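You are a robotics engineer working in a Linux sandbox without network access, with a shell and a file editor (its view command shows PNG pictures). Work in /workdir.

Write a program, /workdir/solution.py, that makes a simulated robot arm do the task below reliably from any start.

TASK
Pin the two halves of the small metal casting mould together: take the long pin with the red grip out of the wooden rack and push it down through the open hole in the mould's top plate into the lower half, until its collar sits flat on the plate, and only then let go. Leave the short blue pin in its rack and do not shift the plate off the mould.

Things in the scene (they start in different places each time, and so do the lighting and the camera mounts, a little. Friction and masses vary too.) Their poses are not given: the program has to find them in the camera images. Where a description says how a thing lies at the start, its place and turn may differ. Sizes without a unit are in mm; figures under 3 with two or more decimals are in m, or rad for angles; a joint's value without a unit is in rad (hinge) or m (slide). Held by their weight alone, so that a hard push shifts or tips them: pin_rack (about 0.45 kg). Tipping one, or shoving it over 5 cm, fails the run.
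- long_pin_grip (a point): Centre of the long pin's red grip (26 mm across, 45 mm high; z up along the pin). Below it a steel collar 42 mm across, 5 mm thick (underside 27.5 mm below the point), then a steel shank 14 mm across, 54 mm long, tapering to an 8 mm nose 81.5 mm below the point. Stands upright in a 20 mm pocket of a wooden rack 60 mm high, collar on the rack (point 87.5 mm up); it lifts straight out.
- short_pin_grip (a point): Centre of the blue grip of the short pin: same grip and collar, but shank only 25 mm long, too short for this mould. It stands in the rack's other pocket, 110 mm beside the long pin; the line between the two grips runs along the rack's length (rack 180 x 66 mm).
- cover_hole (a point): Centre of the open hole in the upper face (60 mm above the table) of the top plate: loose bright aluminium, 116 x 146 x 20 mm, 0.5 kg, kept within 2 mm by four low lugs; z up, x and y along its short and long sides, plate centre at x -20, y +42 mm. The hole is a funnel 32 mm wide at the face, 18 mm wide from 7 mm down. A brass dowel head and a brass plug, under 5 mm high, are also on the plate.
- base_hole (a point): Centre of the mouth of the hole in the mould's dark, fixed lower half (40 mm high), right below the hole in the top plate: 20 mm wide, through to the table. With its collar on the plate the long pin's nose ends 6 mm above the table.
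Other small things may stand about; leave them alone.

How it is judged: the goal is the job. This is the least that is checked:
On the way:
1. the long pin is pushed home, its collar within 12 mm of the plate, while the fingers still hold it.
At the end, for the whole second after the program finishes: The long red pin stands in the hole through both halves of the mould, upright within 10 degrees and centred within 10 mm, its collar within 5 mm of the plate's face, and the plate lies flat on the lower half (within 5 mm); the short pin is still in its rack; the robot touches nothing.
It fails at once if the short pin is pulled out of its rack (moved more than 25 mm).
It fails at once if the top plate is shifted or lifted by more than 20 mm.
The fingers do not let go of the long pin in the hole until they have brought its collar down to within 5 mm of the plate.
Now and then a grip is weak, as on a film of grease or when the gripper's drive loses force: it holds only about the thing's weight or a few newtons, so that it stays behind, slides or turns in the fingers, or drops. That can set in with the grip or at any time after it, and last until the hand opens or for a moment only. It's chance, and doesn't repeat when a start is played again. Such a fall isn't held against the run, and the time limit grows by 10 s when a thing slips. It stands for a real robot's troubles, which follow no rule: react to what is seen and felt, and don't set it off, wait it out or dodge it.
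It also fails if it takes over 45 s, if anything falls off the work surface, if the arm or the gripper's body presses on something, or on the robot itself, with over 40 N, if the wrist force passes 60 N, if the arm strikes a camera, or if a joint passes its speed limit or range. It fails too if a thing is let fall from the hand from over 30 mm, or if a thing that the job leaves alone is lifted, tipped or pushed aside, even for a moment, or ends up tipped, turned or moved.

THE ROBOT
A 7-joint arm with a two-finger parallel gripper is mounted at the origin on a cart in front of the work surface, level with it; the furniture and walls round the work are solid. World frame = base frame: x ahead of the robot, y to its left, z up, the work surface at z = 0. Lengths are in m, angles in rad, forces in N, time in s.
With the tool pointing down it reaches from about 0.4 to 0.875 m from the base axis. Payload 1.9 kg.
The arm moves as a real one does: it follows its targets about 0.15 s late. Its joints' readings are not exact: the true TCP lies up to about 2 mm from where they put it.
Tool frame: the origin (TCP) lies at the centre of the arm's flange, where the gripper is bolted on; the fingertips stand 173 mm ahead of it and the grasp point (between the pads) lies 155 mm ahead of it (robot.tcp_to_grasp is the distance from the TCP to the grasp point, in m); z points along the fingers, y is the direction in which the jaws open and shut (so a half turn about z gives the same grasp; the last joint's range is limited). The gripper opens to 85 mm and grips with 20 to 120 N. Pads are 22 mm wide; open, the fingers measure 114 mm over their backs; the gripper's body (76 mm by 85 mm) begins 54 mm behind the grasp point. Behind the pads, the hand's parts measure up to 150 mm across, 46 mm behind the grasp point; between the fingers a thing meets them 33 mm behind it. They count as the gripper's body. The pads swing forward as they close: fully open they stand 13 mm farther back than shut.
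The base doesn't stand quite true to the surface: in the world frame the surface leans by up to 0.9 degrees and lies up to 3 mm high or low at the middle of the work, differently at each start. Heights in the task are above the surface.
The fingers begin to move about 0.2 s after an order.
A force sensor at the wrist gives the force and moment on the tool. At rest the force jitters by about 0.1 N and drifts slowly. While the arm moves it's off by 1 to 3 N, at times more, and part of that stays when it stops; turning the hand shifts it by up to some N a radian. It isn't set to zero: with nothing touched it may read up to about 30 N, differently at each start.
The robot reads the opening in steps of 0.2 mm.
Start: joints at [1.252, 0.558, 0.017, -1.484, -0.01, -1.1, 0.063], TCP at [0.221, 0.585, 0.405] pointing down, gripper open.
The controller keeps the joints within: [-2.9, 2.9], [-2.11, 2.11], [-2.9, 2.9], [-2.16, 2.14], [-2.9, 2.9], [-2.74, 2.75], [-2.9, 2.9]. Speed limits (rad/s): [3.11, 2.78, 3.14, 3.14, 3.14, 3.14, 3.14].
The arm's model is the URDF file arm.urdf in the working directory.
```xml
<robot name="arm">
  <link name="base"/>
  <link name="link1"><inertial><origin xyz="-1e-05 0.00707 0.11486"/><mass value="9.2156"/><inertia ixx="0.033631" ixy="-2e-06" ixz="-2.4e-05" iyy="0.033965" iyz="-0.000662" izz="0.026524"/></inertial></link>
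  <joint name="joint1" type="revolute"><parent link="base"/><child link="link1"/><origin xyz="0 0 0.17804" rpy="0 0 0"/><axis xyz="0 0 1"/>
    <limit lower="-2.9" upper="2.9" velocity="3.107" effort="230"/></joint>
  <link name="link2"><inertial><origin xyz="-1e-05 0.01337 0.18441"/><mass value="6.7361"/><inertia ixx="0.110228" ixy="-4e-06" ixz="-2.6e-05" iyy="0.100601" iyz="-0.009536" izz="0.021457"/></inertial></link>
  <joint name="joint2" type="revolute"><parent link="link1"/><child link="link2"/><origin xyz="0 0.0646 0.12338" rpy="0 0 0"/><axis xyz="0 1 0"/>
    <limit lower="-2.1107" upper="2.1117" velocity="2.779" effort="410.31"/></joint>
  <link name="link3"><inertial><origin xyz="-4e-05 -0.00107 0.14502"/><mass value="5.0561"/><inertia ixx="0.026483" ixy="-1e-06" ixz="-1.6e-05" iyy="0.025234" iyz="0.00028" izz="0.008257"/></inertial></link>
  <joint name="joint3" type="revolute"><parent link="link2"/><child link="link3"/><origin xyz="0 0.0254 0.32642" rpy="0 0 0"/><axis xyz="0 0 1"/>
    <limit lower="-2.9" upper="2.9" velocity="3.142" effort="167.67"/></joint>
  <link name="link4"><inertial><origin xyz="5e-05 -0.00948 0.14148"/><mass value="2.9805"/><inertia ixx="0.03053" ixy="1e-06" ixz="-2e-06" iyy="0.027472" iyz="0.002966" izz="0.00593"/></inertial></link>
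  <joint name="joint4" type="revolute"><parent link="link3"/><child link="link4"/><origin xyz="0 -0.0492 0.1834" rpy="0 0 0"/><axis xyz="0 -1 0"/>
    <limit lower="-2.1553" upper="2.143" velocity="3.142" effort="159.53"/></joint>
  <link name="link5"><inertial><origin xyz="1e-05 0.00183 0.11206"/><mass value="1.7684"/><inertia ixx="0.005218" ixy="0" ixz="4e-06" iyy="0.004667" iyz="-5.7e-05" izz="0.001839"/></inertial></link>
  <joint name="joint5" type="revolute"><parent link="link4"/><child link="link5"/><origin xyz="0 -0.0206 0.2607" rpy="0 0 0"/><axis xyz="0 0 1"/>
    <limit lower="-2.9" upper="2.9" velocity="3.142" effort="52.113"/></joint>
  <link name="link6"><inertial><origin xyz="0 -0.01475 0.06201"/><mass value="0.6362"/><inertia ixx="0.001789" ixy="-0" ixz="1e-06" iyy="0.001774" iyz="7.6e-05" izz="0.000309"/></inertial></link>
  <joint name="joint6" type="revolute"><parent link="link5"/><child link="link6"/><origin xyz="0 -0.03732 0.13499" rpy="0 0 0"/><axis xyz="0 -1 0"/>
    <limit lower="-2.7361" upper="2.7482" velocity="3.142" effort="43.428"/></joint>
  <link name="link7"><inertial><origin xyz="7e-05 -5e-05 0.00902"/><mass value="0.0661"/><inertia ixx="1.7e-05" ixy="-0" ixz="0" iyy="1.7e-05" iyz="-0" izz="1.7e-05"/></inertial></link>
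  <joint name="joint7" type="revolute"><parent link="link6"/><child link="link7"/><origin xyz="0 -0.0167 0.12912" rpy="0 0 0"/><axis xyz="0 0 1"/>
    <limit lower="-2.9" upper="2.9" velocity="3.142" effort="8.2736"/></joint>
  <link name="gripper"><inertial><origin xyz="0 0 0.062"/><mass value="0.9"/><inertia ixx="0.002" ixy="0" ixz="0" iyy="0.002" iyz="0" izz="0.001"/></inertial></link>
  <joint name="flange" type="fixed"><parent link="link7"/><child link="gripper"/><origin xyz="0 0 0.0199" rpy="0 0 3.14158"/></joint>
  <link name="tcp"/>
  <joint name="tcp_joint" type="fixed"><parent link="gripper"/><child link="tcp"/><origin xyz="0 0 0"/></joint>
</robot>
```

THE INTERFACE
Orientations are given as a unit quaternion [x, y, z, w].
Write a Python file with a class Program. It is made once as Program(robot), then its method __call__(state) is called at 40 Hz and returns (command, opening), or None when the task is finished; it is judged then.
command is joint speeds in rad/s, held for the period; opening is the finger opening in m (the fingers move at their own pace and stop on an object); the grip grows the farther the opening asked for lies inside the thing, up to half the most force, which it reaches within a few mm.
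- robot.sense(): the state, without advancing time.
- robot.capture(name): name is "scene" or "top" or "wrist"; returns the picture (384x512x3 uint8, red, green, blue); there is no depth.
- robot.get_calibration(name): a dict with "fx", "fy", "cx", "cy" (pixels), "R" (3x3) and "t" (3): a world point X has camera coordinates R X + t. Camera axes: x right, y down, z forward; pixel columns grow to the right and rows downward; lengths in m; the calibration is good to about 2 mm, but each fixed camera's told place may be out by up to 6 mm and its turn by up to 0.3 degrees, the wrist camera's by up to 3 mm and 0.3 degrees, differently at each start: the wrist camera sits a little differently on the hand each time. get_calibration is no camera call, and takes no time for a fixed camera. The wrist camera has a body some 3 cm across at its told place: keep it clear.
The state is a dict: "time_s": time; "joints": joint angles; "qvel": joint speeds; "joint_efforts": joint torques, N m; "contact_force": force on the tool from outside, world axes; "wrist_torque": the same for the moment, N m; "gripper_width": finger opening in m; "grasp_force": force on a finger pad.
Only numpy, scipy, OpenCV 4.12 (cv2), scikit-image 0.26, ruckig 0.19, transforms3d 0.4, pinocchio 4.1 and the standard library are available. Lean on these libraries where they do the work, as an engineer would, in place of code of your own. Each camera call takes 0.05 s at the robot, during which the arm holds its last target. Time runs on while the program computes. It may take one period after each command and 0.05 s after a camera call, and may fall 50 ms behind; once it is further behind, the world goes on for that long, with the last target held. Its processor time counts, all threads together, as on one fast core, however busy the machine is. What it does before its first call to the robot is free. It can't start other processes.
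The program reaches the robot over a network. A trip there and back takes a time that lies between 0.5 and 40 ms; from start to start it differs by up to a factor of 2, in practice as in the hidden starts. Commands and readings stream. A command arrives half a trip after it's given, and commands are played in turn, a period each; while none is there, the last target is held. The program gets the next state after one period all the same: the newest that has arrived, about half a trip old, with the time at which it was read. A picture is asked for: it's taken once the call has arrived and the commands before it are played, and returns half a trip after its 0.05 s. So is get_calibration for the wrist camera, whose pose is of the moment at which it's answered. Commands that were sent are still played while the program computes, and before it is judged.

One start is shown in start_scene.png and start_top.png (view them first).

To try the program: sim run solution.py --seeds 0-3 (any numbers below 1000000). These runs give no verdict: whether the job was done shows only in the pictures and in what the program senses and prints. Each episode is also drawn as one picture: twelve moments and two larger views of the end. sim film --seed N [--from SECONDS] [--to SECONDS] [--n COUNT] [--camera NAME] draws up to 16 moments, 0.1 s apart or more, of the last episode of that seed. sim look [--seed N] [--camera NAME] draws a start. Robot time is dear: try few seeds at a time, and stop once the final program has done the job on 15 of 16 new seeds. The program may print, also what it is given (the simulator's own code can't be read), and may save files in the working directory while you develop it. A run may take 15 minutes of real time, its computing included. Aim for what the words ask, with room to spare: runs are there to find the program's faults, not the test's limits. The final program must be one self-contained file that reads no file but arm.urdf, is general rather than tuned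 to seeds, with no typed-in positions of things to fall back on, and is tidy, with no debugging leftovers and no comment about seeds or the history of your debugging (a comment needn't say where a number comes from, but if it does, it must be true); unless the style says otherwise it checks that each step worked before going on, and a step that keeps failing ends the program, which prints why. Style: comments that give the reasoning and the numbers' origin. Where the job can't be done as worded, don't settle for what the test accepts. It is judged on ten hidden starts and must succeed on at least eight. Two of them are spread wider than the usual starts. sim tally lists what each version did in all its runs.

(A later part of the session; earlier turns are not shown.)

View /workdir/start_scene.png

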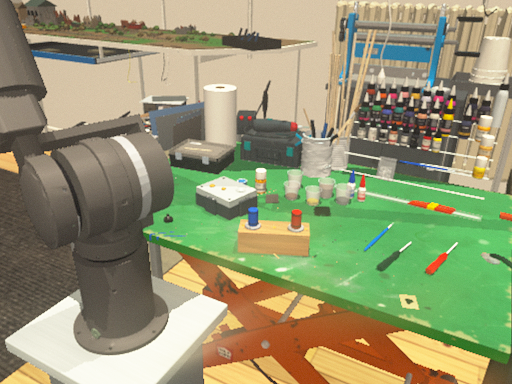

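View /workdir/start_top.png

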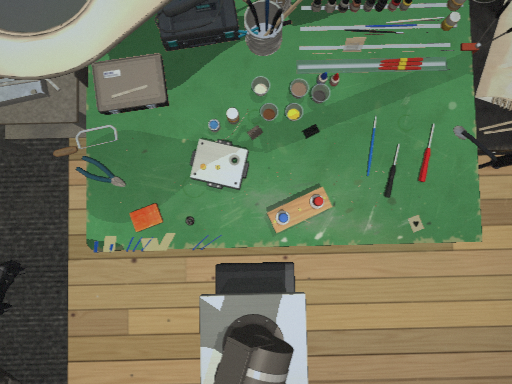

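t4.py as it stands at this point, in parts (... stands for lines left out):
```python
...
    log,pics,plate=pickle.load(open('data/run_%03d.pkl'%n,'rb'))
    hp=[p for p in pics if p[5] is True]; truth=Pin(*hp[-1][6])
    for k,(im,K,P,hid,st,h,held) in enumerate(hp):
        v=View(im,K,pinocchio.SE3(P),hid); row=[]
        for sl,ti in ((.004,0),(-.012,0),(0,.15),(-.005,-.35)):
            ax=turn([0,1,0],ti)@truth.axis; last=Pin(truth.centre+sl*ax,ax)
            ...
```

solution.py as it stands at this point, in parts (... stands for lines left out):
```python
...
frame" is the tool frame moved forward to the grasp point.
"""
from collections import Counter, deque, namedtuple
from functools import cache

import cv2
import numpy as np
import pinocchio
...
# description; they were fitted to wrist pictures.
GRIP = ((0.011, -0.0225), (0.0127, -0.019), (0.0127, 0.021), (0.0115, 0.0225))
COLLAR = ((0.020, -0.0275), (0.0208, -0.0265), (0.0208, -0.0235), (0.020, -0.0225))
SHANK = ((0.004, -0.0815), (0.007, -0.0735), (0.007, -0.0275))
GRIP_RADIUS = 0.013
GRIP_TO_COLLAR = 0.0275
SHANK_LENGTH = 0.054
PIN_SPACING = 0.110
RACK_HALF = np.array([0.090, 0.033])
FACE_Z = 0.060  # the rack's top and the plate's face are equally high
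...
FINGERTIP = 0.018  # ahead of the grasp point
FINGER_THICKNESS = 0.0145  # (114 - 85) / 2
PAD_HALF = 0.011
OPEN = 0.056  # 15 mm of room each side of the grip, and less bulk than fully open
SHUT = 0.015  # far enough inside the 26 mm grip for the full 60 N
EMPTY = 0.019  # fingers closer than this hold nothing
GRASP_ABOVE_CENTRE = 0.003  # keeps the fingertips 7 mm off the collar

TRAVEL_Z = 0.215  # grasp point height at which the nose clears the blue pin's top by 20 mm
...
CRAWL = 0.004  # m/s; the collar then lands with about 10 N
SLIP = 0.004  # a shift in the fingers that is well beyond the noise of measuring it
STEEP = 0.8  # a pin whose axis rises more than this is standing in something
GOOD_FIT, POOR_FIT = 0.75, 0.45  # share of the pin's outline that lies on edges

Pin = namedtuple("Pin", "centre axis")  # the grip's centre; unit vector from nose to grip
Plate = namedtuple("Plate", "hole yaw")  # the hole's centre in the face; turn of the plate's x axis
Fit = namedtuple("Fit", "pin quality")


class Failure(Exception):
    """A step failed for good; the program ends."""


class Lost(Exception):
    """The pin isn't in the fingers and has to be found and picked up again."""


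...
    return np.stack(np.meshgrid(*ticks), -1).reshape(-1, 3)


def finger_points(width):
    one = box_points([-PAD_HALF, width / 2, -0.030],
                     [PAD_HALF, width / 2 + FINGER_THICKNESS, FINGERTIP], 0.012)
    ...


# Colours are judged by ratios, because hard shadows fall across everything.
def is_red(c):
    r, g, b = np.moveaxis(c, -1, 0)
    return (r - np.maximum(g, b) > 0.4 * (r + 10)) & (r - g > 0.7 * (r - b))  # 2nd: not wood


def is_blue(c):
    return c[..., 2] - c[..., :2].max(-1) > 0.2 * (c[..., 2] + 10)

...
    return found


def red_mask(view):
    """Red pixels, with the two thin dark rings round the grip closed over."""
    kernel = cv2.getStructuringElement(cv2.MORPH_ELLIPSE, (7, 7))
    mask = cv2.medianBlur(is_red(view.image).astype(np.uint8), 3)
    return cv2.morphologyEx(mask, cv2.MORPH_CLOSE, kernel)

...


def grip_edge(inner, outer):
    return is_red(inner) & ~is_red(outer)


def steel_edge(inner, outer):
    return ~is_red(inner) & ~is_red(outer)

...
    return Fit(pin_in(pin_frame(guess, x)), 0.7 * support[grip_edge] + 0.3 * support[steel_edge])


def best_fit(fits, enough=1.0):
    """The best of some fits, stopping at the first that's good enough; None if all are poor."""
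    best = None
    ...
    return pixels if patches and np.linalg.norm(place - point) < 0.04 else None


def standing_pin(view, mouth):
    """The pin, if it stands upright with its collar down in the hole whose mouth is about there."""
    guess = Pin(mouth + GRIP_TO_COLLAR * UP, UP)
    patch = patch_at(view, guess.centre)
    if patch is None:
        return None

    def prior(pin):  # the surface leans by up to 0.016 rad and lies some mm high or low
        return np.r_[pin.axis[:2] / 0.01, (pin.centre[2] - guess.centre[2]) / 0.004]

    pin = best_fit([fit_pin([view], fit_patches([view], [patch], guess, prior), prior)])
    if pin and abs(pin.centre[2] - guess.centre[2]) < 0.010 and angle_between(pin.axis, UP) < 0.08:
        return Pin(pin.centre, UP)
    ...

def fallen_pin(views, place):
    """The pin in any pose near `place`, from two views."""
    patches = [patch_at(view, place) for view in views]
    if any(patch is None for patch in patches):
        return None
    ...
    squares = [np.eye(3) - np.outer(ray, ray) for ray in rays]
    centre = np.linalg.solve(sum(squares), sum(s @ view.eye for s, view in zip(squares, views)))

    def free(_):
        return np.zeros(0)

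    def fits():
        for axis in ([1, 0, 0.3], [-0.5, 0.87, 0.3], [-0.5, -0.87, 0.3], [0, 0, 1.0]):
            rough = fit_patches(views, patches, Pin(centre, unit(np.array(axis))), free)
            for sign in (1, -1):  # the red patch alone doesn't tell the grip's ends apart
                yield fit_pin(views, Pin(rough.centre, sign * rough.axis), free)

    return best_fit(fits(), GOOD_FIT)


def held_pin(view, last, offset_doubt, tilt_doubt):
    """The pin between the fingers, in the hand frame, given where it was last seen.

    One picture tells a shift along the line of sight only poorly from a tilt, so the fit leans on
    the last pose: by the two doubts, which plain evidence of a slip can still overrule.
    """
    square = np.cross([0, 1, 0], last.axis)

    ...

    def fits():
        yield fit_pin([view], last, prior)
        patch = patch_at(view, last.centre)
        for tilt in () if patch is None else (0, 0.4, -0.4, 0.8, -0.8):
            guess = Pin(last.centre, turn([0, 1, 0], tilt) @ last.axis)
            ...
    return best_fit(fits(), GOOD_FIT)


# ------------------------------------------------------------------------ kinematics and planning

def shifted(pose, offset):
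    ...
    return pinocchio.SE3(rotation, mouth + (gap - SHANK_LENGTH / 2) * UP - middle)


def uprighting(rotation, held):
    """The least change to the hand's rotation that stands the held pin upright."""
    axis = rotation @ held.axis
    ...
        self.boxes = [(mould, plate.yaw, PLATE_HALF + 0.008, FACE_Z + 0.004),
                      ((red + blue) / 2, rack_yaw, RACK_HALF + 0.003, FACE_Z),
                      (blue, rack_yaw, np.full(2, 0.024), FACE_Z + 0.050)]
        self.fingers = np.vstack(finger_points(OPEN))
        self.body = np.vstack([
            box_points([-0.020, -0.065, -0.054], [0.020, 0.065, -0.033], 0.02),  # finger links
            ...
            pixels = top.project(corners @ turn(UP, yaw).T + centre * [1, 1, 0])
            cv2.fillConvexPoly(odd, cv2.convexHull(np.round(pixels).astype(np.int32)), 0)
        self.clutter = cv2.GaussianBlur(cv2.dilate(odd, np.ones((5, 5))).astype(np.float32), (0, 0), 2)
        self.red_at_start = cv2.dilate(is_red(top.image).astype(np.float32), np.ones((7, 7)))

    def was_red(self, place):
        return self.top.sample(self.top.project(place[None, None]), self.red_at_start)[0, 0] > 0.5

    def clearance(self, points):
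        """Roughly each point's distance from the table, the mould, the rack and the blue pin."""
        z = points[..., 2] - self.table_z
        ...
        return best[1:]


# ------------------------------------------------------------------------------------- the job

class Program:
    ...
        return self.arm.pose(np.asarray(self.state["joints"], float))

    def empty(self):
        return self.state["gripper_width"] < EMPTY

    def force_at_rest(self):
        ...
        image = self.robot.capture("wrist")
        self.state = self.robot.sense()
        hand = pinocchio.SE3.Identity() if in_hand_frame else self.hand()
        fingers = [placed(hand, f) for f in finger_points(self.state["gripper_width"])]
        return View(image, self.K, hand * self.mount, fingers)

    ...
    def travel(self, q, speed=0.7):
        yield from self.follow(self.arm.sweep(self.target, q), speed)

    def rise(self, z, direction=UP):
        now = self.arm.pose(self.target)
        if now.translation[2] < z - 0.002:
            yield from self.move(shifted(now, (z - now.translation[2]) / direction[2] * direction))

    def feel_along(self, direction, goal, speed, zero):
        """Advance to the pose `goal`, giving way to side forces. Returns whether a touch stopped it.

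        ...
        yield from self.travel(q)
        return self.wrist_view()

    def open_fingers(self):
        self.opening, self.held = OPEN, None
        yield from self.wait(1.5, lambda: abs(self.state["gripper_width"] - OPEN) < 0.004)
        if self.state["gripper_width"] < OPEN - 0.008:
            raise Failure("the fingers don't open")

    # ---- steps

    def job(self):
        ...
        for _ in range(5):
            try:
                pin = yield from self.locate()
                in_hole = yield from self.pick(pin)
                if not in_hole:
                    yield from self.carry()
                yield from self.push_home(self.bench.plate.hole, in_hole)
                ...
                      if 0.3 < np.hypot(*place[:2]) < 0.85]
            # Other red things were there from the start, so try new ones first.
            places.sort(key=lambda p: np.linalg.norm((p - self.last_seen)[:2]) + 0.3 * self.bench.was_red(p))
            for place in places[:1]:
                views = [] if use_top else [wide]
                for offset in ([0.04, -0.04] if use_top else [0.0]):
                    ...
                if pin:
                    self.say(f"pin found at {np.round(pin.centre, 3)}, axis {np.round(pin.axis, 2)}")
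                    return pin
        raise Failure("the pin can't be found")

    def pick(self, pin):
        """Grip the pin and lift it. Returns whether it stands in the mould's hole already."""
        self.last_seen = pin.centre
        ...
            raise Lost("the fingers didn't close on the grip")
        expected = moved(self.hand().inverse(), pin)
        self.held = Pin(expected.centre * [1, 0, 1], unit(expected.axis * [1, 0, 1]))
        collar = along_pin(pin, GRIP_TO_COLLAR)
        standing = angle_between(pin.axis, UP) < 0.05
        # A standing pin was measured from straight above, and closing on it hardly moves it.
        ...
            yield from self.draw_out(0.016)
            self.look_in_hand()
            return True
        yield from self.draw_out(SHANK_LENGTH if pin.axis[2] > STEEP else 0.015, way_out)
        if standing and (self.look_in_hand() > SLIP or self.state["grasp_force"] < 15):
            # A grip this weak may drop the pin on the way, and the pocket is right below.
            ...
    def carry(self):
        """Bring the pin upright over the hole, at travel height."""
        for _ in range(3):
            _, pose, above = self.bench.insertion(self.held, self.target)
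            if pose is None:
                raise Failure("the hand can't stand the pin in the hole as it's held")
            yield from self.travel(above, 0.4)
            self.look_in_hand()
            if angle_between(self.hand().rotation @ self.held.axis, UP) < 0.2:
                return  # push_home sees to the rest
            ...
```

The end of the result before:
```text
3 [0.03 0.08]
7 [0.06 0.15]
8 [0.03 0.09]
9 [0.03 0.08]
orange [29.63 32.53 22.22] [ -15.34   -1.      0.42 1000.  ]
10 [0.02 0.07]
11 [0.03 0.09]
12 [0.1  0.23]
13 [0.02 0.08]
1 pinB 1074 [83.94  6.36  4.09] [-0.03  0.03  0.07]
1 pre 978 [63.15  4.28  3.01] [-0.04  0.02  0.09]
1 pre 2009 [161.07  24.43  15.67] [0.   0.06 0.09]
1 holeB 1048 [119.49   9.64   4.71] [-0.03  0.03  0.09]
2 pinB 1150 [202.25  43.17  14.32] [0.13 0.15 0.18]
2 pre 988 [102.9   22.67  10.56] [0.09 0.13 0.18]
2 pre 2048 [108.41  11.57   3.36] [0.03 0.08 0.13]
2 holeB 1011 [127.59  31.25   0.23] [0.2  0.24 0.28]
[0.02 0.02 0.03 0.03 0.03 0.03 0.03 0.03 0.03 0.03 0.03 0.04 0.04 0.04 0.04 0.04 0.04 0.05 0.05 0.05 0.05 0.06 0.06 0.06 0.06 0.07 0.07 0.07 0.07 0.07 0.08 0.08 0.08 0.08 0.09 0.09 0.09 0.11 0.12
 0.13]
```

```bash
cd /workdir; cat > ed.py <<'E'
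s=open('/workdir/solution.py').read()
def rep(a,b):
    global s
    assert s.count(a)>=1,a
    s=s.replace(a,b)
def between(a,b,new):
    global s
    i=s.index(a); j=s.index(b,i) if b else len(s); s=s[:i]+new+s[j:]
def save(): open('/workdir/solution.py','w').write(s)
E
python - <<'E'
from ed import *
between("def is_red(c):","def is_blue",'''def is_red(c, hue=HUES[0]):
    r, g, b = np.moveaxis(c, -1, 0)
    return (r - np.maximum(g, b) > 0.4 * (r + 10)) & (g - b < hue * (r - b))


''')
rep('''GOOD_FIT, POOR_FIT''','''# Limits of hue (0 red, 1 yellow). The grip was seen at up to 0.2, orange things from 0.2, wood at
# 0.4 or more: the first limit keeps all of the grip, the second parts it from orange behind it.
HUES = (0.3, 0.18)
GOOD_FIT, POOR_FIT''')
rep("def red_mask(view):","def red_mask(view, hue=HUES[0]):"); rep("is_red(view.image).astype(np.uint8), 3","is_red(view.image, hue).astype(np.uint8), 3")
rep("return is_red(inner) & ~is_red(outer)\n\n\ndef steel","return is_red(inner) & ~is_red(outer, HUES[1])\n\n\ndef steel")
between("def best_fit","def standing_pin",'''def best_fit(fits):
    """The pin of the best of some fits, or None if all are poor.

    Two at least are compared, since a wrong pose can look fair; then a good one ends the search.
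    """
    best = Fit(None, POOR_FIT)
    for count, fit in enumerate(fits, 1):
        best = max(best, fit, key=lambda f: f.quality)
        if count >= 2 and best.quality > GOOD_FIT:
            break
    return best.pin


def patches_at(views, point):
    """For each hue limit that gives one in every view, the red patches within 40 mm of `point`."""
    for hue in HUES:
        nearest = [min(((np.linalg.norm(place - point), pixels) for place, pixels
                        in blobs(view, red_mask(view, hue), point[2], 0.2, 8.0)),
                       key=lambda found: found[0], default=(np.inf, None)) for view in views]
        if all(distance < 0.04 for distance, _ in nearest):
            yield [pixels for _, pixels in nearest]


''')
rep('''    patch = patch_at(view, guess.centre)
    if patch is None:
        return None
''','')
rep('''best_fit([fit_pin([view], fit_patches([view], [patch], guess, prior), prior)])''','''best_fit(fit_pin([view], fit_patches([view], patches, guess, prior), prior)
                   for patches in patches_at([view], guess.centre))''')
between("    patches = [patch_at(view, place)","def held_pin",'''    def free(_):
        return np.zeros(0)

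    def fits():
        for patches in patches_at(views, place):
            # Start from where the rays through the patches' centres come closest.
            rays = [view.ray(patch.mean(0)) for view, patch in zip(views, patches)]
            squares = [np.eye(3) - np.outer(ray, ray) for ray in rays]
            centre = np.linalg.solve(sum(squares), sum(s @ v.eye for s, v in zip(squares, views)))
            for axis in ([1, 0, 0.3], [-0.5, 0.87, 0.3], [-0.5, -0.87, 0.3], [0, 0, 1.0]):
                rough = fit_patches(views, patches, Pin(centre, unit(np.array(axis))), free)
                for sign in (1, -1):  # the red patch alone doesn't tell the grip's ends apart
                    yield fit_pin(views, Pin(rough.centre, sign * rough.axis), free)

    return best_fit(fits())


''')
between("        patch = patch_at(view, last.centre)","# ------------------------------------------------------------------------ kinem",'''        for tilt in (0, 0.5, -0.5):
            guess = Pin(last.centre, turn([0, 1, 0], tilt) @ last.axis)
            for patches in patches_at([view], last.centre):
                yield fit_pin([view], fit_patches([view], patches, guess, prior), prior)

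    return best_fit(fits())


''')
between("def finger_points","# ----",'''def finger_solids(width):
    """Both fingers, and the wider links behind them, as point sets in the hand frame."""
    pad = box_points([-PAD_HALF, width / 2, -0.030],
                     [PAD_HALF, width / 2 + FINGER_THICKNESS, FINGERTIP], 0.012)
    link = box_points([-0.018, width / 2 + 0.001, -0.045], [0.018, width / 2 + 0.025, -0.018], 0.03)
    return [pad, pad * [1, -1, 1], link, link * [1, -1, 1]]


''')
rep("np.vstack(finger_points(OPEN))","np.vstack(finger_solids(OPEN))"); rep("in finger_points(self","in finger_solids(self")
save()
E
sed -i 's/v=View(im,K,pinocchio.SE3(P),hid); row/v=View(im,K,pinocchio.SE3(P),finger_solids(st["gripper_width"])); row/' t4.py; python t4.py
```

```text
8 4 [ 0.7  0.7 11.4  1.6]
9 1 [0.6 0.6 7.6 0.8]
13 1 [2.  0.3 1.1 4.2]
13 5 [0.1 0.1 0.7 4.1]
13 7 [0.5 0.5 0.2 4.5]
[0.6 1.2 1.6 2.6]
```

```bash
cd /workdir; cat > drop_tail.py <<'E'
_P2=Program
class Program(_P2):
    t_drop=None
    def carry(s):
        if s.t_drop is None: s.t_drop=s.state['time_s']+DROP_DELAY
        return (yield from super().carry())
    def __call__(s,st):
        out=super().__call__(st)
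        if out and s.t_drop and 0<st['time_s']-s.t_drop<0.3: return out[0],0.032
        return out
E
(cat solution.py dbg_tail.py; echo "DROP_DELAY=0.3"; cat drop_tail.py) > drop.py; sim run drop.py --seeds 11-12 | grep -v "d=0.0 q=\[0.[789]"
```

```text
seed 11: ran (18.43 s, 0.88 s of it while the program computed)
  peaks (forces smoothed over 0.04 s; joint_speed as a share of its limit): {'wrist_N': 13.22, 'joint_speed': 0.65}
  printed:
      5.5 s  hole at [ 0.4446 -0.2872  0.0575]
      7.3 s     pick [0.4909 0.1512 0.0825] q=[1.0, 1.0]
     10.6 s     in hand [0.739  0.2913 3.3358] [-0.002   0.0011 -1.    ] d=0.5 q=[0.9, 0.9] w=24.8 f=59
     14.8 s     in hand failed q []
     14.8 s  the pin has left the fingers; starting again
     16.9 s  pin found at [ 0.547 -0.099  0.011], axis [ 0.2  -0.98 -0.06]
     16.9 s     pick [ 0.5469 -0.0986  0.0111] q=[0.08, 0.05, 0.62, 0.87]
     16.9 s  giving up: there's no way to grip the pin where it lies
    /workdir/data/run_015.pkl [0.08, 0.05, 0.62, 0.87]
seed 12: ran (17.18 s, 1.0 s of it while the program computed)
  peaks (forces smoothed over 0.04 s; joint_speed as a share of its limit): {'wrist_N': 11.08, 'joint_speed': 0.65}
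  printed:
      5.0 s  hole at [0.4817 0.0791 0.0621]
      6.5 s     pick [ 0.5229 -0.1568  0.0892] q=[0.97, 0.97]
      9.8 s     in hand [0.0607 0.5    1.0697] [-0.0002  0.0023 -1.    ] d=2.8 q=[0.89, 0.85] w=24.8 f=59
     13.6 s     in hand failed q []
     13.6 s  the pin has left the fingers; starting again
     15.8 s  pin found at [0.537 0.049 0.033], axis [ 0.26  0.9  -0.35]
     15.8 s     pick [0.5372 0.049  0.0325] q=[0.79, 0.66]
     15.8 s  giving up: there's no way to grip the pin where it lies
    /workdir/data/run_014.pkl [0.79, 0.66]
seed 11 drawn, picture: /workdir/pics/film_16_11.png
seed 12 drawn, picture: /workdir/pics/film_16_12.png
2 run
```

```bash
cd /workdir; python -c "
import pickle,cv2,numpy as np
o=[]
for n in (15,14):
    log,pics,pl=pickle.load(open('data/run_%03d.pkl'%n,'rb')); a,b=[p[0][...,::-1] for p in pics[-2:]]
    o.append(np.hstack([a,b,cv2.resize(b[30:174,160:352],(512,384),interpolation=cv2.INTER_CUBIC)]))
cv2.imwrite('m.png',np.vstack(o))"; sim film --seed 11 --from 13 --to 15 --n 12 --camera top
```

View /workdir/m.png

```text
picture: /workdir/pics/part_0_11.png
```

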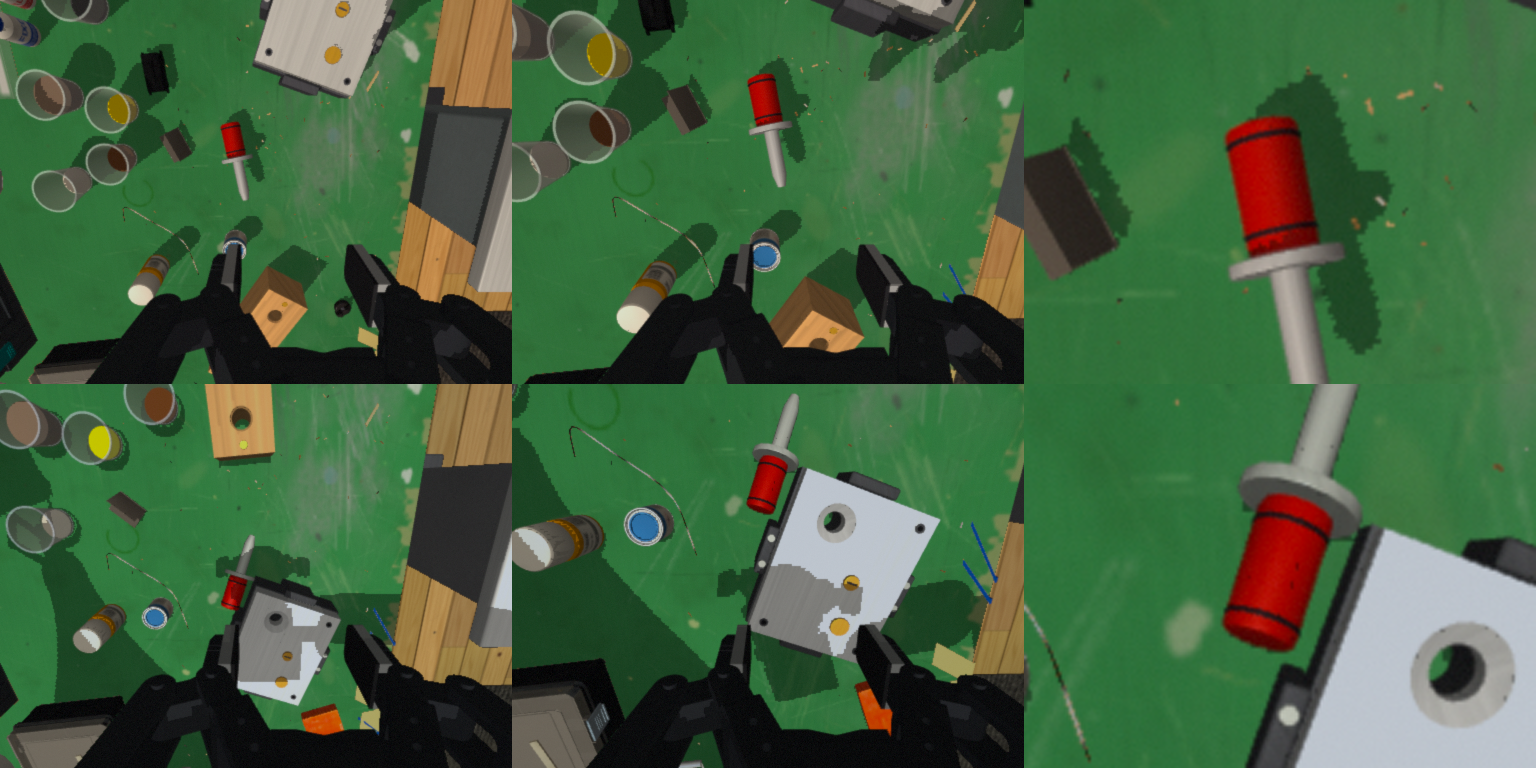

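```bash
cd /workdir; cat > a.py <<'E'
from solution import *
import pickle
np.set_printoptions(precision=3,suppress=True,linewidth=200)
out=[]
for n,g in ((15,Pin(np.array([.547,-.099,.016]),unit(np.array([.2,-.98,-.18])))),(14,Pin(np.array([.537,.049,.02]),unit(np.array([.26,.9,-.18]))))):
    log,pics,pl=pickle.load(open('data/run_%03d.pkl'%n,'rb'))
    for (im,K,P,hid,st,h,held) in pics[-2:]:
        v=View(im,K,pinocchio.SE3(P),hid)
        for pr in (lambda p:np.zeros(0),lambda p:np.r_[(p.centre[2]-pl[0][2]+.06-.0165)/.002,(p.axis[2]+.18)/.02]):
            pa=next(patches_at([v],g.centre)); f=fit_pin([v],fit_patches([v],pa,g,pr),pr); print(n,st['time_s'],1000*f.pin.centre,f.pin.axis,round(f.quality,2))
        c=np.maximum(v.project(along_pin(f.pin,.025)).astype(int)-65,0); t=cv2.resize(im[c[1]:c[1]+130,c[0]:c[0]+130,::-1],None,fx=6,fy=6,interpolation=cv2.INTER_CUBIC); F=pin_frame(f.pin)
        for part in (GRIP,COLLAR,SHANK):
            for u in v.project(placed(F,silhouette(v,F,solid(part))[0])): cv2.circle(t,tuple(((u-c+.5)*6).astype(int).tolist()),2,(255,255,0),-1)
        out.append(t)
cv2.imwrite('m.png',np.hstack([out[1],out[3]]))
E
python a.py
```

View /workdir/m.png

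```text
15 15.9417 [546.328 -97.253  10.701] [ 0.198 -0.966 -0.166] 0.98
15 15.9417 [546.167 -97.59   13.092] [ 0.199 -0.964 -0.177] 0.96
15 16.9167 [546.985 -98.369   9.576] [ 0.2   -0.973 -0.116] 0.97
15 16.9167 [546.935 -98.119  12.451] [ 0.199 -0.965 -0.17 ] 0.97
14 14.6917 [537.373  50.816  27.863] [0.299 0.905 0.302] 0.95
14 14.6917 [538.072  54.214  18.81 ] [ 0.286  0.942 -0.175] 0.81
14 15.7667 [537.106  49.186  28.627] [ 0.31   0.863 -0.398] 0.78
14 15.7667 [537.548  50.312  19.261] [ 0.325  0.928 -0.181] 0.68
```

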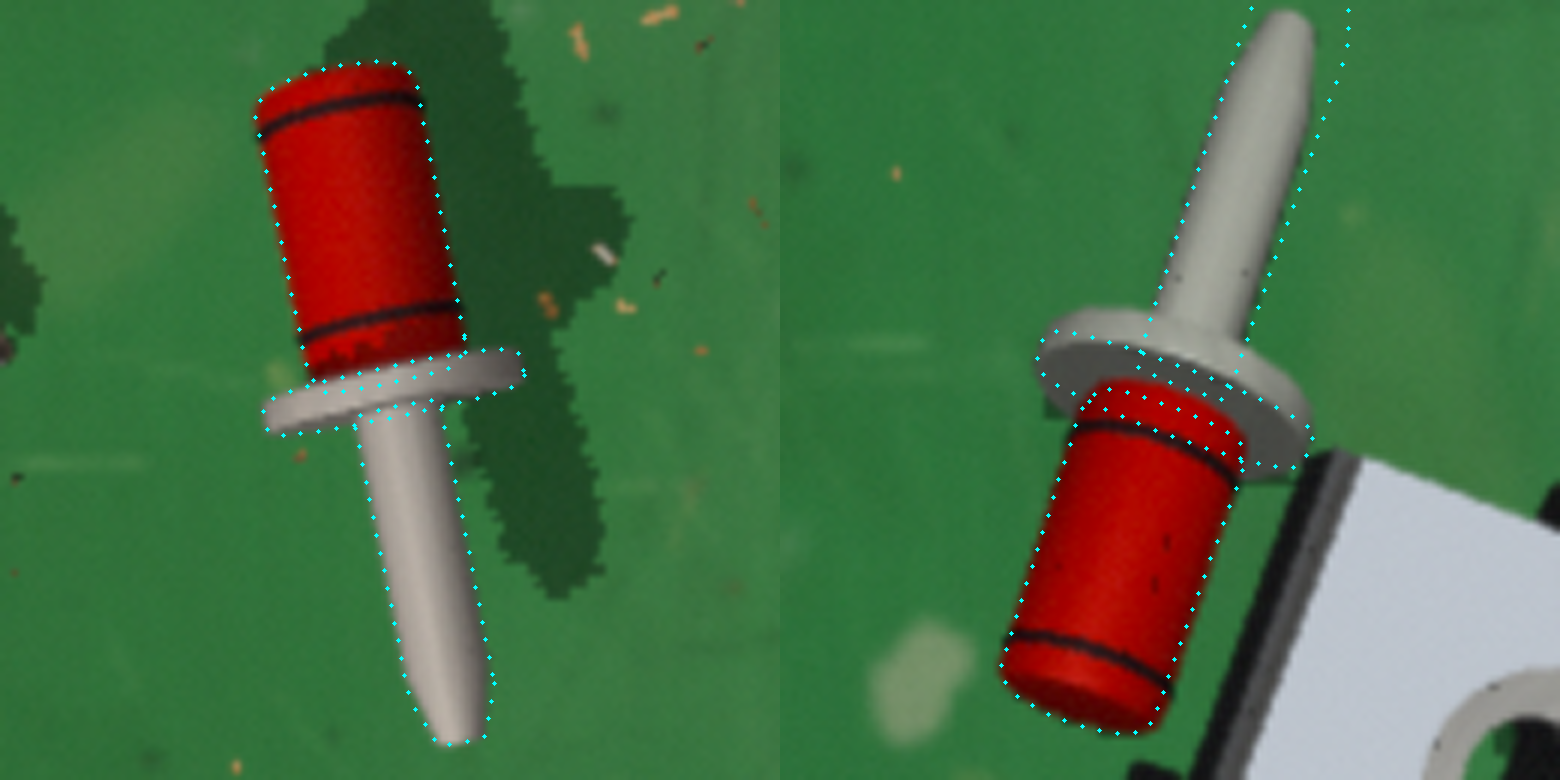

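```bash
cd /workdir; python - <<'E'
from ed import *
rep("(0.007, -0.0735)","(0.007, -0.0695)")
rep("GRIP_RADIUS = 0.013\n","GRIP_RADIUS, SHANK_RADIUS = 0.013, 0.007\n")
rep('''PIN_SPACING =''','''RESTING_SLOPES = (0.30, -0.18)  # rise of a lying pin's axis: on collar and nose, or collar and grip
PIN_SPACING =''')
between("OPEN = 0.056","TRAVEL_Z",'''OPEN = 0.056  # 15 mm of room each side of the grip, and less bulk than fully open
SQUEEZE = 0.011  # asking for this much less than a thing's width gives the full 60 N

''')
rep('''Fit = namedtuple("Fit", "pin quality")
''','''Fit = namedtuple("Fit", "pin quality")
# Where on the pin the fingers close: how far below the grip's centre, on what width, from what opening.
Hold = namedtuple("Hold", "below width opening")
BY_GRIP = Hold(-0.003, 2 * GRIP_RADIUS, OPEN)  # a little high: the fingertips stay 7 mm off the collar
BY_GRIP_NARROW = BY_GRIP._replace(opening=0.044)  # for a lying pin, which may have close neighbours
BY_SHANK = Hold(0.055, 2 * SHANK_RADIUS, 0.032)
# A hand pose near the bench, and the joints that have the hand above it at travel height.
Plan = namedtuple("Plan", "cost pose above hold", defaults=(np.inf, None, None, BY_GRIP))
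''')
rep('''def best_fit(fits):''','''def best_fit(fits, at_least=2):''')
rep("Two at least are compared, since a wrong pose can look fair; then a good one ends the search.","Several are compared, since a wrong pose can look fair; after that a good one ends the search.")
rep("count >= 2 and","count >= at_least and")
rep("within 40 mm of `point`","within 60 mm of `point`"); rep("distance < 0.04 for","distance < 0.06 for")
between("            for axis in ([1, 0, 0.3]","def held_pin",'''            # The red patch gives the pin's heading, but neither which end is which nor the slope.
            widest = np.linalg.eigh(np.cov([views[-1].on_plane(p, centre[2])[:2]
                                            for p in patches[-1][::5]], rowvar=False))[1][:, 1]
            for axis in [UP] + [np.r_[sign * widest * np.sqrt(1 - slope ** 2), slope]
                                for slope in (*RESTING_SLOPES, 0.7) for sign in (1, -1)]:
                rough = fit_patches(views, patches, Pin(centre, axis),
                                    lambda pin: np.r_[(pin.axis[2] - axis[2]) / 0.05])
                yield fit_pin(views, rough, free)

    return best_fit(fits(), at_least=7)


''')
rep('''def uprighting(''','''def hand_on(pin, hold, slant=0.0, roll=0.0, lift=0.0):
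    """The hand pose that closes the jaws square to a pin.

    slant: the hand's angle to the pin, about the jaws' axis (0: from the grip's end; negative: with
    the camera on the nose's side). roll: about the pin. lift: of the pads off the pin's axis.
    """
    first, second = across(pin.axis)
    y = np.cos(roll) * first + np.sin(roll) * second
    x = np.cross(pin.axis, y)
    return pinocchio.SE3(np.column_stack([x, y, -pin.axis]) @ turn([0, 1, 0], slant),
                         along_pin(pin, hold.below) - lift * np.sign(slant) * x)


def lowest_point(pin):
    return min(placed(pin_frame(pin), solid(part))[:, 2].min() for part in (GRIP, COLLAR, SHANK))


def uprighting(''')
rep("        self.fingers = np.vstack(finger_solids(OPEN))\n","")
between("    def clearance(self","# ------------------------------------------------------------------------------------- the job",'''    def costs(self, poses, opening):
        """How undesirable each hand pose is; infinite where it would touch something known."""
        rotations = np.array([pose.rotation for pose in poses])
        origins = np.array([pose.translation for pose in poses])
        fingers = np.vstack(finger_solids(opening))
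        points = np.vstack([fingers, self.body]) @ rotations.transpose(0, 2, 1) + origins[:, None]
        room = height = points[..., 2] - self.table_z
        for centre, yaw, half, top in self.boxes:
            beside = np.abs((points - centre) @ turn(UP, yaw)[:, :2]) - half
            room = np.minimum(room, np.maximum(beside.max(-1), height - top))
        finger_room, body_room = (r.min(1) for r in np.split(room, [len(fingers)], 1))
        # Small things are taken to be up to 90 mm high, and the lower the likelier.
        risk = np.clip(1 - height / 0.09, 0, 1) * self.top.sample(
            self.top.project(points * [1, 1, 0] + 0.03 * UP), self.clutter)
        # Tall things stand at the back of the bench, so the wrist shouldn't lean far out there.
        wrist_radius = np.linalg.norm((origins - 0.3 * rotations[:, :, 2])[:, :2], axis=1)
        lean = wrist_radius - np.maximum(np.linalg.norm(origins[:, :2], axis=1), 0.65)
        # The unit of cost is a hand tilted by 1 rad.
        cost = (np.arccos(np.clip(-rotations[:, 2, 2], -1, 1)) ** 2 + 4 * risk.max(1)
                + 10 * np.maximum(lean, 0) + 100 * np.maximum(0.007 - finger_room, 0)
                + 30 * np.maximum(0.025 - body_room, 0))
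        return np.where((finger_room > 0.002) & (body_room > 0.006), cost, np.inf)

    def choose(self, poses, hold, q, extra=0.0, way_out=UP):
        """The plan for the best of some hand poses that can be reached along a line from above."""
        best = Plan()
        costs = self.costs(poses, hold.opening) + extra
        for i in np.argsort(costs):
            if costs[i] >= best.cost:
                break
            low = self.arm.posture(poses[i])
            if low is None:
                continue
            rise = (TRAVEL_Z - poses[i].translation[2]) / way_out[2]
            high = self.arm.converge(shifted(poses[i], rise * way_out), low)
            if self.arm.allowed(high, 0.05) and np.abs(high - low).max() < 1.0:
                cost = costs[i] + 0.1 * np.linalg.norm(high - q)
                if cost < best.cost:
                    best = Plan(cost, poses[i], high, hold)
        return best

    def insertion(self, held, q):
        """The best way round the hole's axis to put the held pin in."""
        upright = uprighting(self.arm.pose(q).rotation, held)
        rolls = np.radians(np.arange(-180, 180, 15))
        poses = [hand_over(self.plate.hole, held, turn(UP, a) @ upright, 0) for a in rolls]
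        # Not turning the hand is best: errors common to the pin and the hole then cancel.
        return self.choose(poses, BY_GRIP, q, 0.15 * np.abs(rolls))

    def grasp_at(self, pin, hold, slant, q):
        """The best grasp at one slant."""
        if pin.axis[2] > STEEP:
            options = [(roll, 0.0) for roll in np.radians(np.arange(0, 360, 15))]
        else:  # the hand must be above; the pads reach past the pin, so they may have to sit high
            options = [(roll + np.pi * (slant > 0), lift)
                       for roll in (0, 0.2, -0.2) for lift in (0, 0.004, 0.008, 0.011)]
        poses = [hand_on(pin, hold, slant, *option) for option in options]
        # With a positive slant the camera looks at the grip's end and sees little else.
        extra = 20 * np.array(options)[:, 1] + 0.4 * max(slant, 0)
        return self.choose(poses, hold, q, extra, way_out(pin))

    def grasp(self, pin, q):
        """The best grasp that also lets the pin be put in.

        The hand has to slant for a lying pin, or one too near the base to be reached straight down;
        it then stands as slanted at the hole.
        """
        hold = BY_GRIP if pin.axis[2] > STEEP else BY_GRIP_NARROW
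        best = Plan()
        for slant in np.radians(sorted(range(-70, 71, 10), key=abs)):
            if slant ** 2 >= best.cost:  # the tilt at the hole alone would cost more
                break
            plan = self.grasp_at(pin, hold, slant, q)
            if plan.cost < best.cost:
                cost = plan.cost + self.insertion(moved(plan.pose.inverse(), pin), plan.above).cost
                if cost < best.cost:
                    best = plan._replace(cost=cost)
        return best

    def any_grasp(self, pin, q):
        """The best grasp on a lying pin just for moving it."""
        return min((self.grasp_at(pin, hold, slant, q) for hold in (BY_GRIP_NARROW, BY_SHANK)
                    for slant in np.radians([-120, -105, -90, -75, -60, 60, 75, 90, 105, 120])),
                   key=lambda plan: plan.cost)

    def resting_place(self, pin, grasp):
        """Where to lay a pin held by `grasp`: in the open, its grip's end away from the base."""
        z = pin.centre[2] - lowest_point(pin) + self.table_z
        heading = np.arctan2(pin.axis[1], pin.axis[0])
        moves = []
        for radius, bearing, aside in product((0.50, 0.55, 0.60), np.arange(-0.6, 0.61, 0.1),
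                                              (-1.4, -0.7, 0, 0.7, 1.4)):
            rotation = turn(UP, bearing + aside - heading)
            centre = turn(UP, bearing) @ [radius, 0, z]
            moves.append(pinocchio.SE3(rotation, centre - rotation @ pin.centre))
        # There must be room for the later slanted grasp, and round the shank for the pin itself.
        regrasp = hand_on(pin, BY_GRIP_NARROW, np.arcsin(pin.axis[2]) - np.pi / 4, 0, 0.011)
        round_shank = shifted(hand_on(pin, BY_SHANK, -np.pi / 2), 0.02 * UP)
        extra = sum(self.costs([move * pose for move in moves], OPEN) for pose in (regrasp, round_shank))
        return self.choose([move * grasp.pose for move in moves], grasp.hold, grasp.above, extra)


''')
rep('''def lowest_point''','''def way_out(pin):
    """The direction in which a pin comes free."""
    return pin.axis if pin.axis[2] > STEEP else UP


def lowest_point''')
rep("from functools import cache\n","from functools import cache\nfrom itertools import product\n")
rep("np.ones((7, 7)))\n\n    def was_red","np.ones((13, 13)))\n\n    def was_red")
rep('''        return self.state["gripper_width"] < EMPTY''','''        """Whether the fingers have come within 4 mm of what's asked: then nothing has stopped them."""
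        return self.state["gripper_width"] < self.opening + 0.004''')
between("    def open_fingers","    # ---- steps",'''    def open_fingers(self, opening=OPEN):
        self.opening, self.held = opening, None
        yield from self.wait(1.5, lambda: abs(self.state["gripper_width"] - opening) < 0.003)
        if self.state["gripper_width"] < opening - 0.008:
            raise Failure("the fingers don't open")

''')
rep('''                in_hole = yield from self.pick(pin)
''','''                in_hole = yield from self.pick(pin)
''')
between("            for place in places[:1]:","        raise Failure(\"the pin can't be found",'''            for place in places[:2]:
                views = [] if use_top else [wide]
                for offset in ([0.04, -0.04] if use_top else [0.0]):
                    views.append((yield from self.view_from_above(place + [0, offset, 0], LOOK_YAW)))
                pin = fallen_pin(views, place)
                if pin:
                    self.say(f"pin found at {np.round(pin.centre, 3)}, axis {np.round(pin.axis, 2)}")
                    # If it lies on the leaning table, that's the best measure of the height there.
                    if abs(lowest_point(pin) - self.bench.table_z) < 0.007:
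                        self.bench.table_z = lowest_point(pin)
                    return pin
''')
between("    def pick(self","        collar = along_pin(pin, GRIP",'''    def close_on(self, pin, plan):
        """Bring the open fingers round the pin as planned, and grip it."""
        self.opening = plan.hold.opening
        out, above = way_out(pin), plan.above
        if pin.axis[2] > STEEP and plan.pose.rotation[2, 2] < -0.98:  # no need to go so high
            above = self.arm.converge(shifted(plan.pose, (LOOK_Z - plan.pose.translation[2]) * out), above)
        yield from self.travel(above)
        yield from self.open_fingers(plan.hold.opening)
        yield from self.move(shifted(plan.pose, 0.035 * out))
        self.give, self.free_force = np.zeros(3), self.force_at_rest()
        near_table = pin.axis[2] < STEEP
        if (yield from self.feel_along(-out, shifted(plan.pose, 0.005 * near_table * out),
                                       0.04 if near_table else 0.06, self.free_force)):
            raise Lost("the fingers touched something on the way to the pin")
        if near_table and (yield from self.feel_along(-out, plan.pose, 2 * CRAWL, self.free_force)):
            yield from self.move(shifted(self.hand(), 0.003 * out))  # the pads swing forward to close

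        self.opening = plan.hold.width - SQUEEZE
        yield from self.wait(1.0, lambda: self.state["grasp_force"] > 40 or self.empty())
        yield from self.wait(0.15)
        if abs(self.state["gripper_width"] - plan.hold.width) > 0.005:
            yield from self.open_fingers(plan.hold.opening)
            raise Lost("the fingers didn't close on the pin")
        expected = moved(self.hand().inverse(), pin)
        self.held = Pin(expected.centre * [1, 0, 1], unit(expected.axis * [1, 0, 1]))

    def lay_in_the_open(self, pin, plan):
        """Move a pin that lies badly to where it can be gripped for putting in."""
        place = self.bench.resting_place(pin, plan)
        if place.pose is None:
            raise Failure("there's no free place to lay the pin")
        yield from self.close_on(pin, plan)
        yield from self.draw_out(0.010)
        yield from self.rise(TRAVEL_Z)
        yield from self.travel(place.above, 0.4)
        if self.empty():
            raise Lost("the pin has left the fingers")
        yield from self.move(shifted(place.pose, 0.012 * UP))
        self.give = np.zeros(3)
        # The table may be 5 mm lower here than where it was measured.
        yield from self.feel_along(-UP, shifted(place.pose, -0.005 * UP), 0.015, self.force_at_rest())
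        laid = moved(self.hand(), self.held)
        yield from self.open_fingers(plan.hold.opening)
        self.last_seen = laid.centre
        raise Lost("the pin now lies in the open")

    def pick(self, pin):
        """Grip the pin and lift it. Returns whether it stands in the mould's hole already."""
        self.last_seen = pin.centre
        plan = self.bench.grasp(pin, self.target)
        if plan.cost > 2.0 and pin.axis[2] < STEEP:  # in the open, it costs about 1 to 1.5
            other = self.bench.any_grasp(pin, self.target)
            if other.cost + 2.0 < plan.cost:
                yield from self.lay_in_the_open(pin, other)
        if plan.pose is None:
            raise Failure("there's no way to grip the pin where it is")
        yield from self.close_on(pin, plan)
''')
rep("pin.axis[2] > STEEP else 0.015, way_out)","pin.axis[2] > STEEP else 0.010, way_out(pin))")
rep('''            _, pose, above = self.bench.insertion(self.held, self.target)
            if pose is None:''','''            plan = self.bench.insertion(self.held, self.target)
            if plan.pose is None:''')
rep("self.travel(above, 0.4)\n            self.look","self.travel(plan.above, 0.4)\n            self.look")
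between("    def rise(self","    def feel_along",'''    def rise(self, z):
        now = self.arm.pose(self.target)
        if now.translation[2] < z - 0.002:
            yield from self.move(shifted(now, (z - now.translation[2]) * UP))

''')
save()
E
cat > t5.py <<'E'
from solution import *
import pickle,time
np.set_printoptions(precision=3,suppress=True,linewidth=200)
arm=Arm(.1547); rng=np.random.default_rng(0)
def desc(p,pin):
    if p.pose is None: return 'NONE'
    h=moved(p.pose.inverse(),pin); return 'cost %.2f tilt %d slant %d w %d'%(p.cost,np.degrees(np.arccos(-p.pose.rotation[2,2])),np.degrees(np.arctan2(h.axis[0],-h.axis[2])),1000*p.hold.width)
for n,place in ((15,[.547,-.099,.04]),(14,[.537,.049,.04])):
    log,pics,pl=pickle.load(open('data/run_%03d.pkl'%n,'rb')); V=lambda p:View(p[0],p[1],pinocchio.SE3(p[2]),p[3])
    top=V(pics[0]); plate=Plate(*pl); e=(plate.hole-find_plate(top).hole)*[1,1,0]; top=View(top.image,top.K,shifted(top.pose,e)); red,blue=find_rack(top)
    b=Bench(arm,top,plate,red,blue,np.array([.08,-.022,-.124])); q=log[-1][1]
    t=time.time(); pin=fallen_pin([V(p) for p in pics[-2:]],np.array(place)); print(pin,lowest_point(pin),b.table_z,time.time()-t)
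    pins=[pin]
    for i in range(22):
        a=rng.uniform(0,6.28); sl=RESTING_SLOPES[i%2]; ax=np.r_[np.sqrt(1-sl*sl)*np.array([np.cos(a),np.sin(a)]),sl]
        c=(red+rng.uniform(0,1)*(plate.hole-red)+rng.normal(0,.05,3))*[1,1,0]; p=Pin(c,ax); p=Pin(c+(b.table_z-lowest_point(p))*UP,ax)
        pts=np.array([along_pin(p,d) for d in (-.02,.025,.08)])
        if all((np.abs((pts-cc)@turn(UP,y)[:,:2])-h).max(-1).min()>.012 for cc,y,h,_ in b.boxes): pins.append(p)
    for p in pins:
        t=time.time(); g=b.grasp(p,q); o=b.any_grasp(p,q); r=b.resting_place(p,o) if o.pose is not None else Plan(); 
        g2=''
        if r.pose is not None: p2=moved(r.pose*o.pose.inverse(),p); g2=desc(b.grasp(p2,q),p2)
        print(p.centre,p.axis,'|',desc(g,p),'|',desc(o,p),'| %.2f'%r.cost,g2,'%.2fs'%(time.time()-t))
E
python t5.py
```

```text
Pin(centre=array([ 0.547, -0.098,  0.012]), axis=array([ 0.198, -0.973, -0.122])) -0.0060418539522137105 -0.0024605604446919505 0.9087145328521729
[ 0.547 -0.098  0.012] [ 0.198 -0.973 -0.122] | cost 5.26 tilt 27 slant -70 w 26 | cost 0.50 tilt 7 slant -105 w 14 | 1.64 cost 2.60 tilt 37 slant -59 w 26 0.40s
[0.509 0.037 0.026] [-0.623 -0.722  0.3  ] | cost 2.75 tilt 12 slant -59 w 26 | cost 1.23 tilt 12 slant -59 w 26 | 1.24 cost 1.78 tilt 32 slant -39 w 26 0.69s
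[ 0.51  -0.151  0.014] [ 0.838 -0.515 -0.18 ] | NONE | NONE | inf  0.15s
[0.373 0.137 0.026] [ 0.381 -0.874  0.3  ] | NONE | cost 3.47 tilt 48 slant -119 w 26 | 4.69 cost 1.98 tilt 16 slant -59 w 26 0.47s
[0.464 0.006 0.026] [-0.362 -0.883  0.3  ] | cost 1.52 tilt 32 slant -39 w 26 | cost 0.27 tilt 2 slant -75 w 26 | 1.16 cost 1.78 tilt 32 slant -39 w 26 0.71s
[ 0.461 -0.024  0.014] [-0.363  0.914 -0.18 ] | NONE | cost 0.07 tilt 4 slant -105 w 14 | 1.68 cost 2.82 tilt 40 slant -59 w 26 0.51s
[0.542 0.048 0.026] [-0.86  -0.413  0.3  ] | cost 4.20 tilt 33 slant -40 w 26 | cost 1.21 tilt 2 slant -75 w 14 | 1.87 cost 1.80 tilt 16 slant -59 w 26 0.46s
[0.567 0.038 0.026] [-0.787  0.539  0.3  ] | cost 2.96 tilt 24 slant -49 w 26 | cost 0.68 tilt 2 slant -75 w 14 | 1.78 cost 1.80 tilt 16 slant -59 w 26 0.50s
[0.546 0.094 0.014] [-0.465 -0.867 -0.18 ] | NONE | cost 1.26 tilt 15 slant -90 w 14 | 1.48 cost 3.03 tilt 40 slant -59 w 26 0.27s
[0.549 0.061 0.014] [ 0.894 -0.41  -0.18 ] | cost 7.15 tilt 40 slant -59 w 26 | cost 3.88 tilt 10 slant -90 w 26 | 1.39 cost 3.03 tilt 40 slant -59 w 26 0.41s
[0.519 0.019 0.014] [ 0.891 -0.416 -0.18 ] | cost 7.30 tilt 40 slant 59 w 26 | cost 1.19 tilt 15 slant 90 w 14 | 1.43 cost 3.03 tilt 40 slant -59 w 26 0.33s
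Pin(centre=array([0.537, 0.05 , 0.03 ]), axis=array([0.3  , 0.906, 0.299])) 0.0020508765637635568 0.002120844617617107 0.4736776351928711
[0.537 0.05  0.03 ] [0.3   0.906 0.299] | NONE | cost 1.10 tilt 2 slant -75 w 14 | 3.26 cost 2.33 tilt 16 slant -59 w 26 0.39s
[ 0.502 -0.095  0.03 ] [ 0.932 -0.205  0.3  ] | NONE | cost 1.89 tilt 12 slant 59 w 14 | 2.53 cost 2.23 tilt 32 slant -40 w 26 0.42s
[ 0.408 -0.064  0.018] [ 0.432 -0.884 -0.18 ] | cost 3.73 tilt 30 slant -70 w 26 | cost 0.69 tilt 10 slant -90 w 26 | 2.46 cost 2.76 tilt 50 slant -50 w 26 0.35s
[ 0.499 -0.045  0.03 ] [0.84  0.452 0.3  ] | cost 2.11 tilt 24 slant -50 w 26 | cost 0.63 tilt 2 slant -75 w 26 | 2.70 cost 2.23 tilt 32 slant -39 w 26 0.55s
[ 0.49  -0.023  0.018] [ 0.64  -0.747 -0.18 ] | cost 3.70 tilt 30 slant -70 w 26 | cost 1.09 tilt 10 slant -90 w 26 | 2.47 cost 2.76 tilt 50 slant -50 w 26 0.32s
[ 0.45  -0.081  0.03 ] [-0.944 -0.138  0.3  ] | cost 2.94 tilt 11 slant -70 w 26 | cost 1.06 tilt 2 slant -75 w 26 | 2.40 cost 2.23 tilt 32 slant -40 w 26 0.55s
[ 0.64  -0.062  0.018] [ 0.884  0.431 -0.18 ] | cost 6.71 tilt 30 slant -70 w 26 | cost 0.68 tilt 10 slant -90 w 14 | 2.81 cost 3.77 tilt 40 slant -59 w 26 0.43s
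[0.561 0.021 0.03 ] [0.88  0.367 0.3  ] | cost 2.22 tilt 16 slant -59 w 26 | cost 0.57 tilt 16 slant -59 w 26 | 3.42 cost 1.52 tilt 22 slant -49 w 26 0.64s
```

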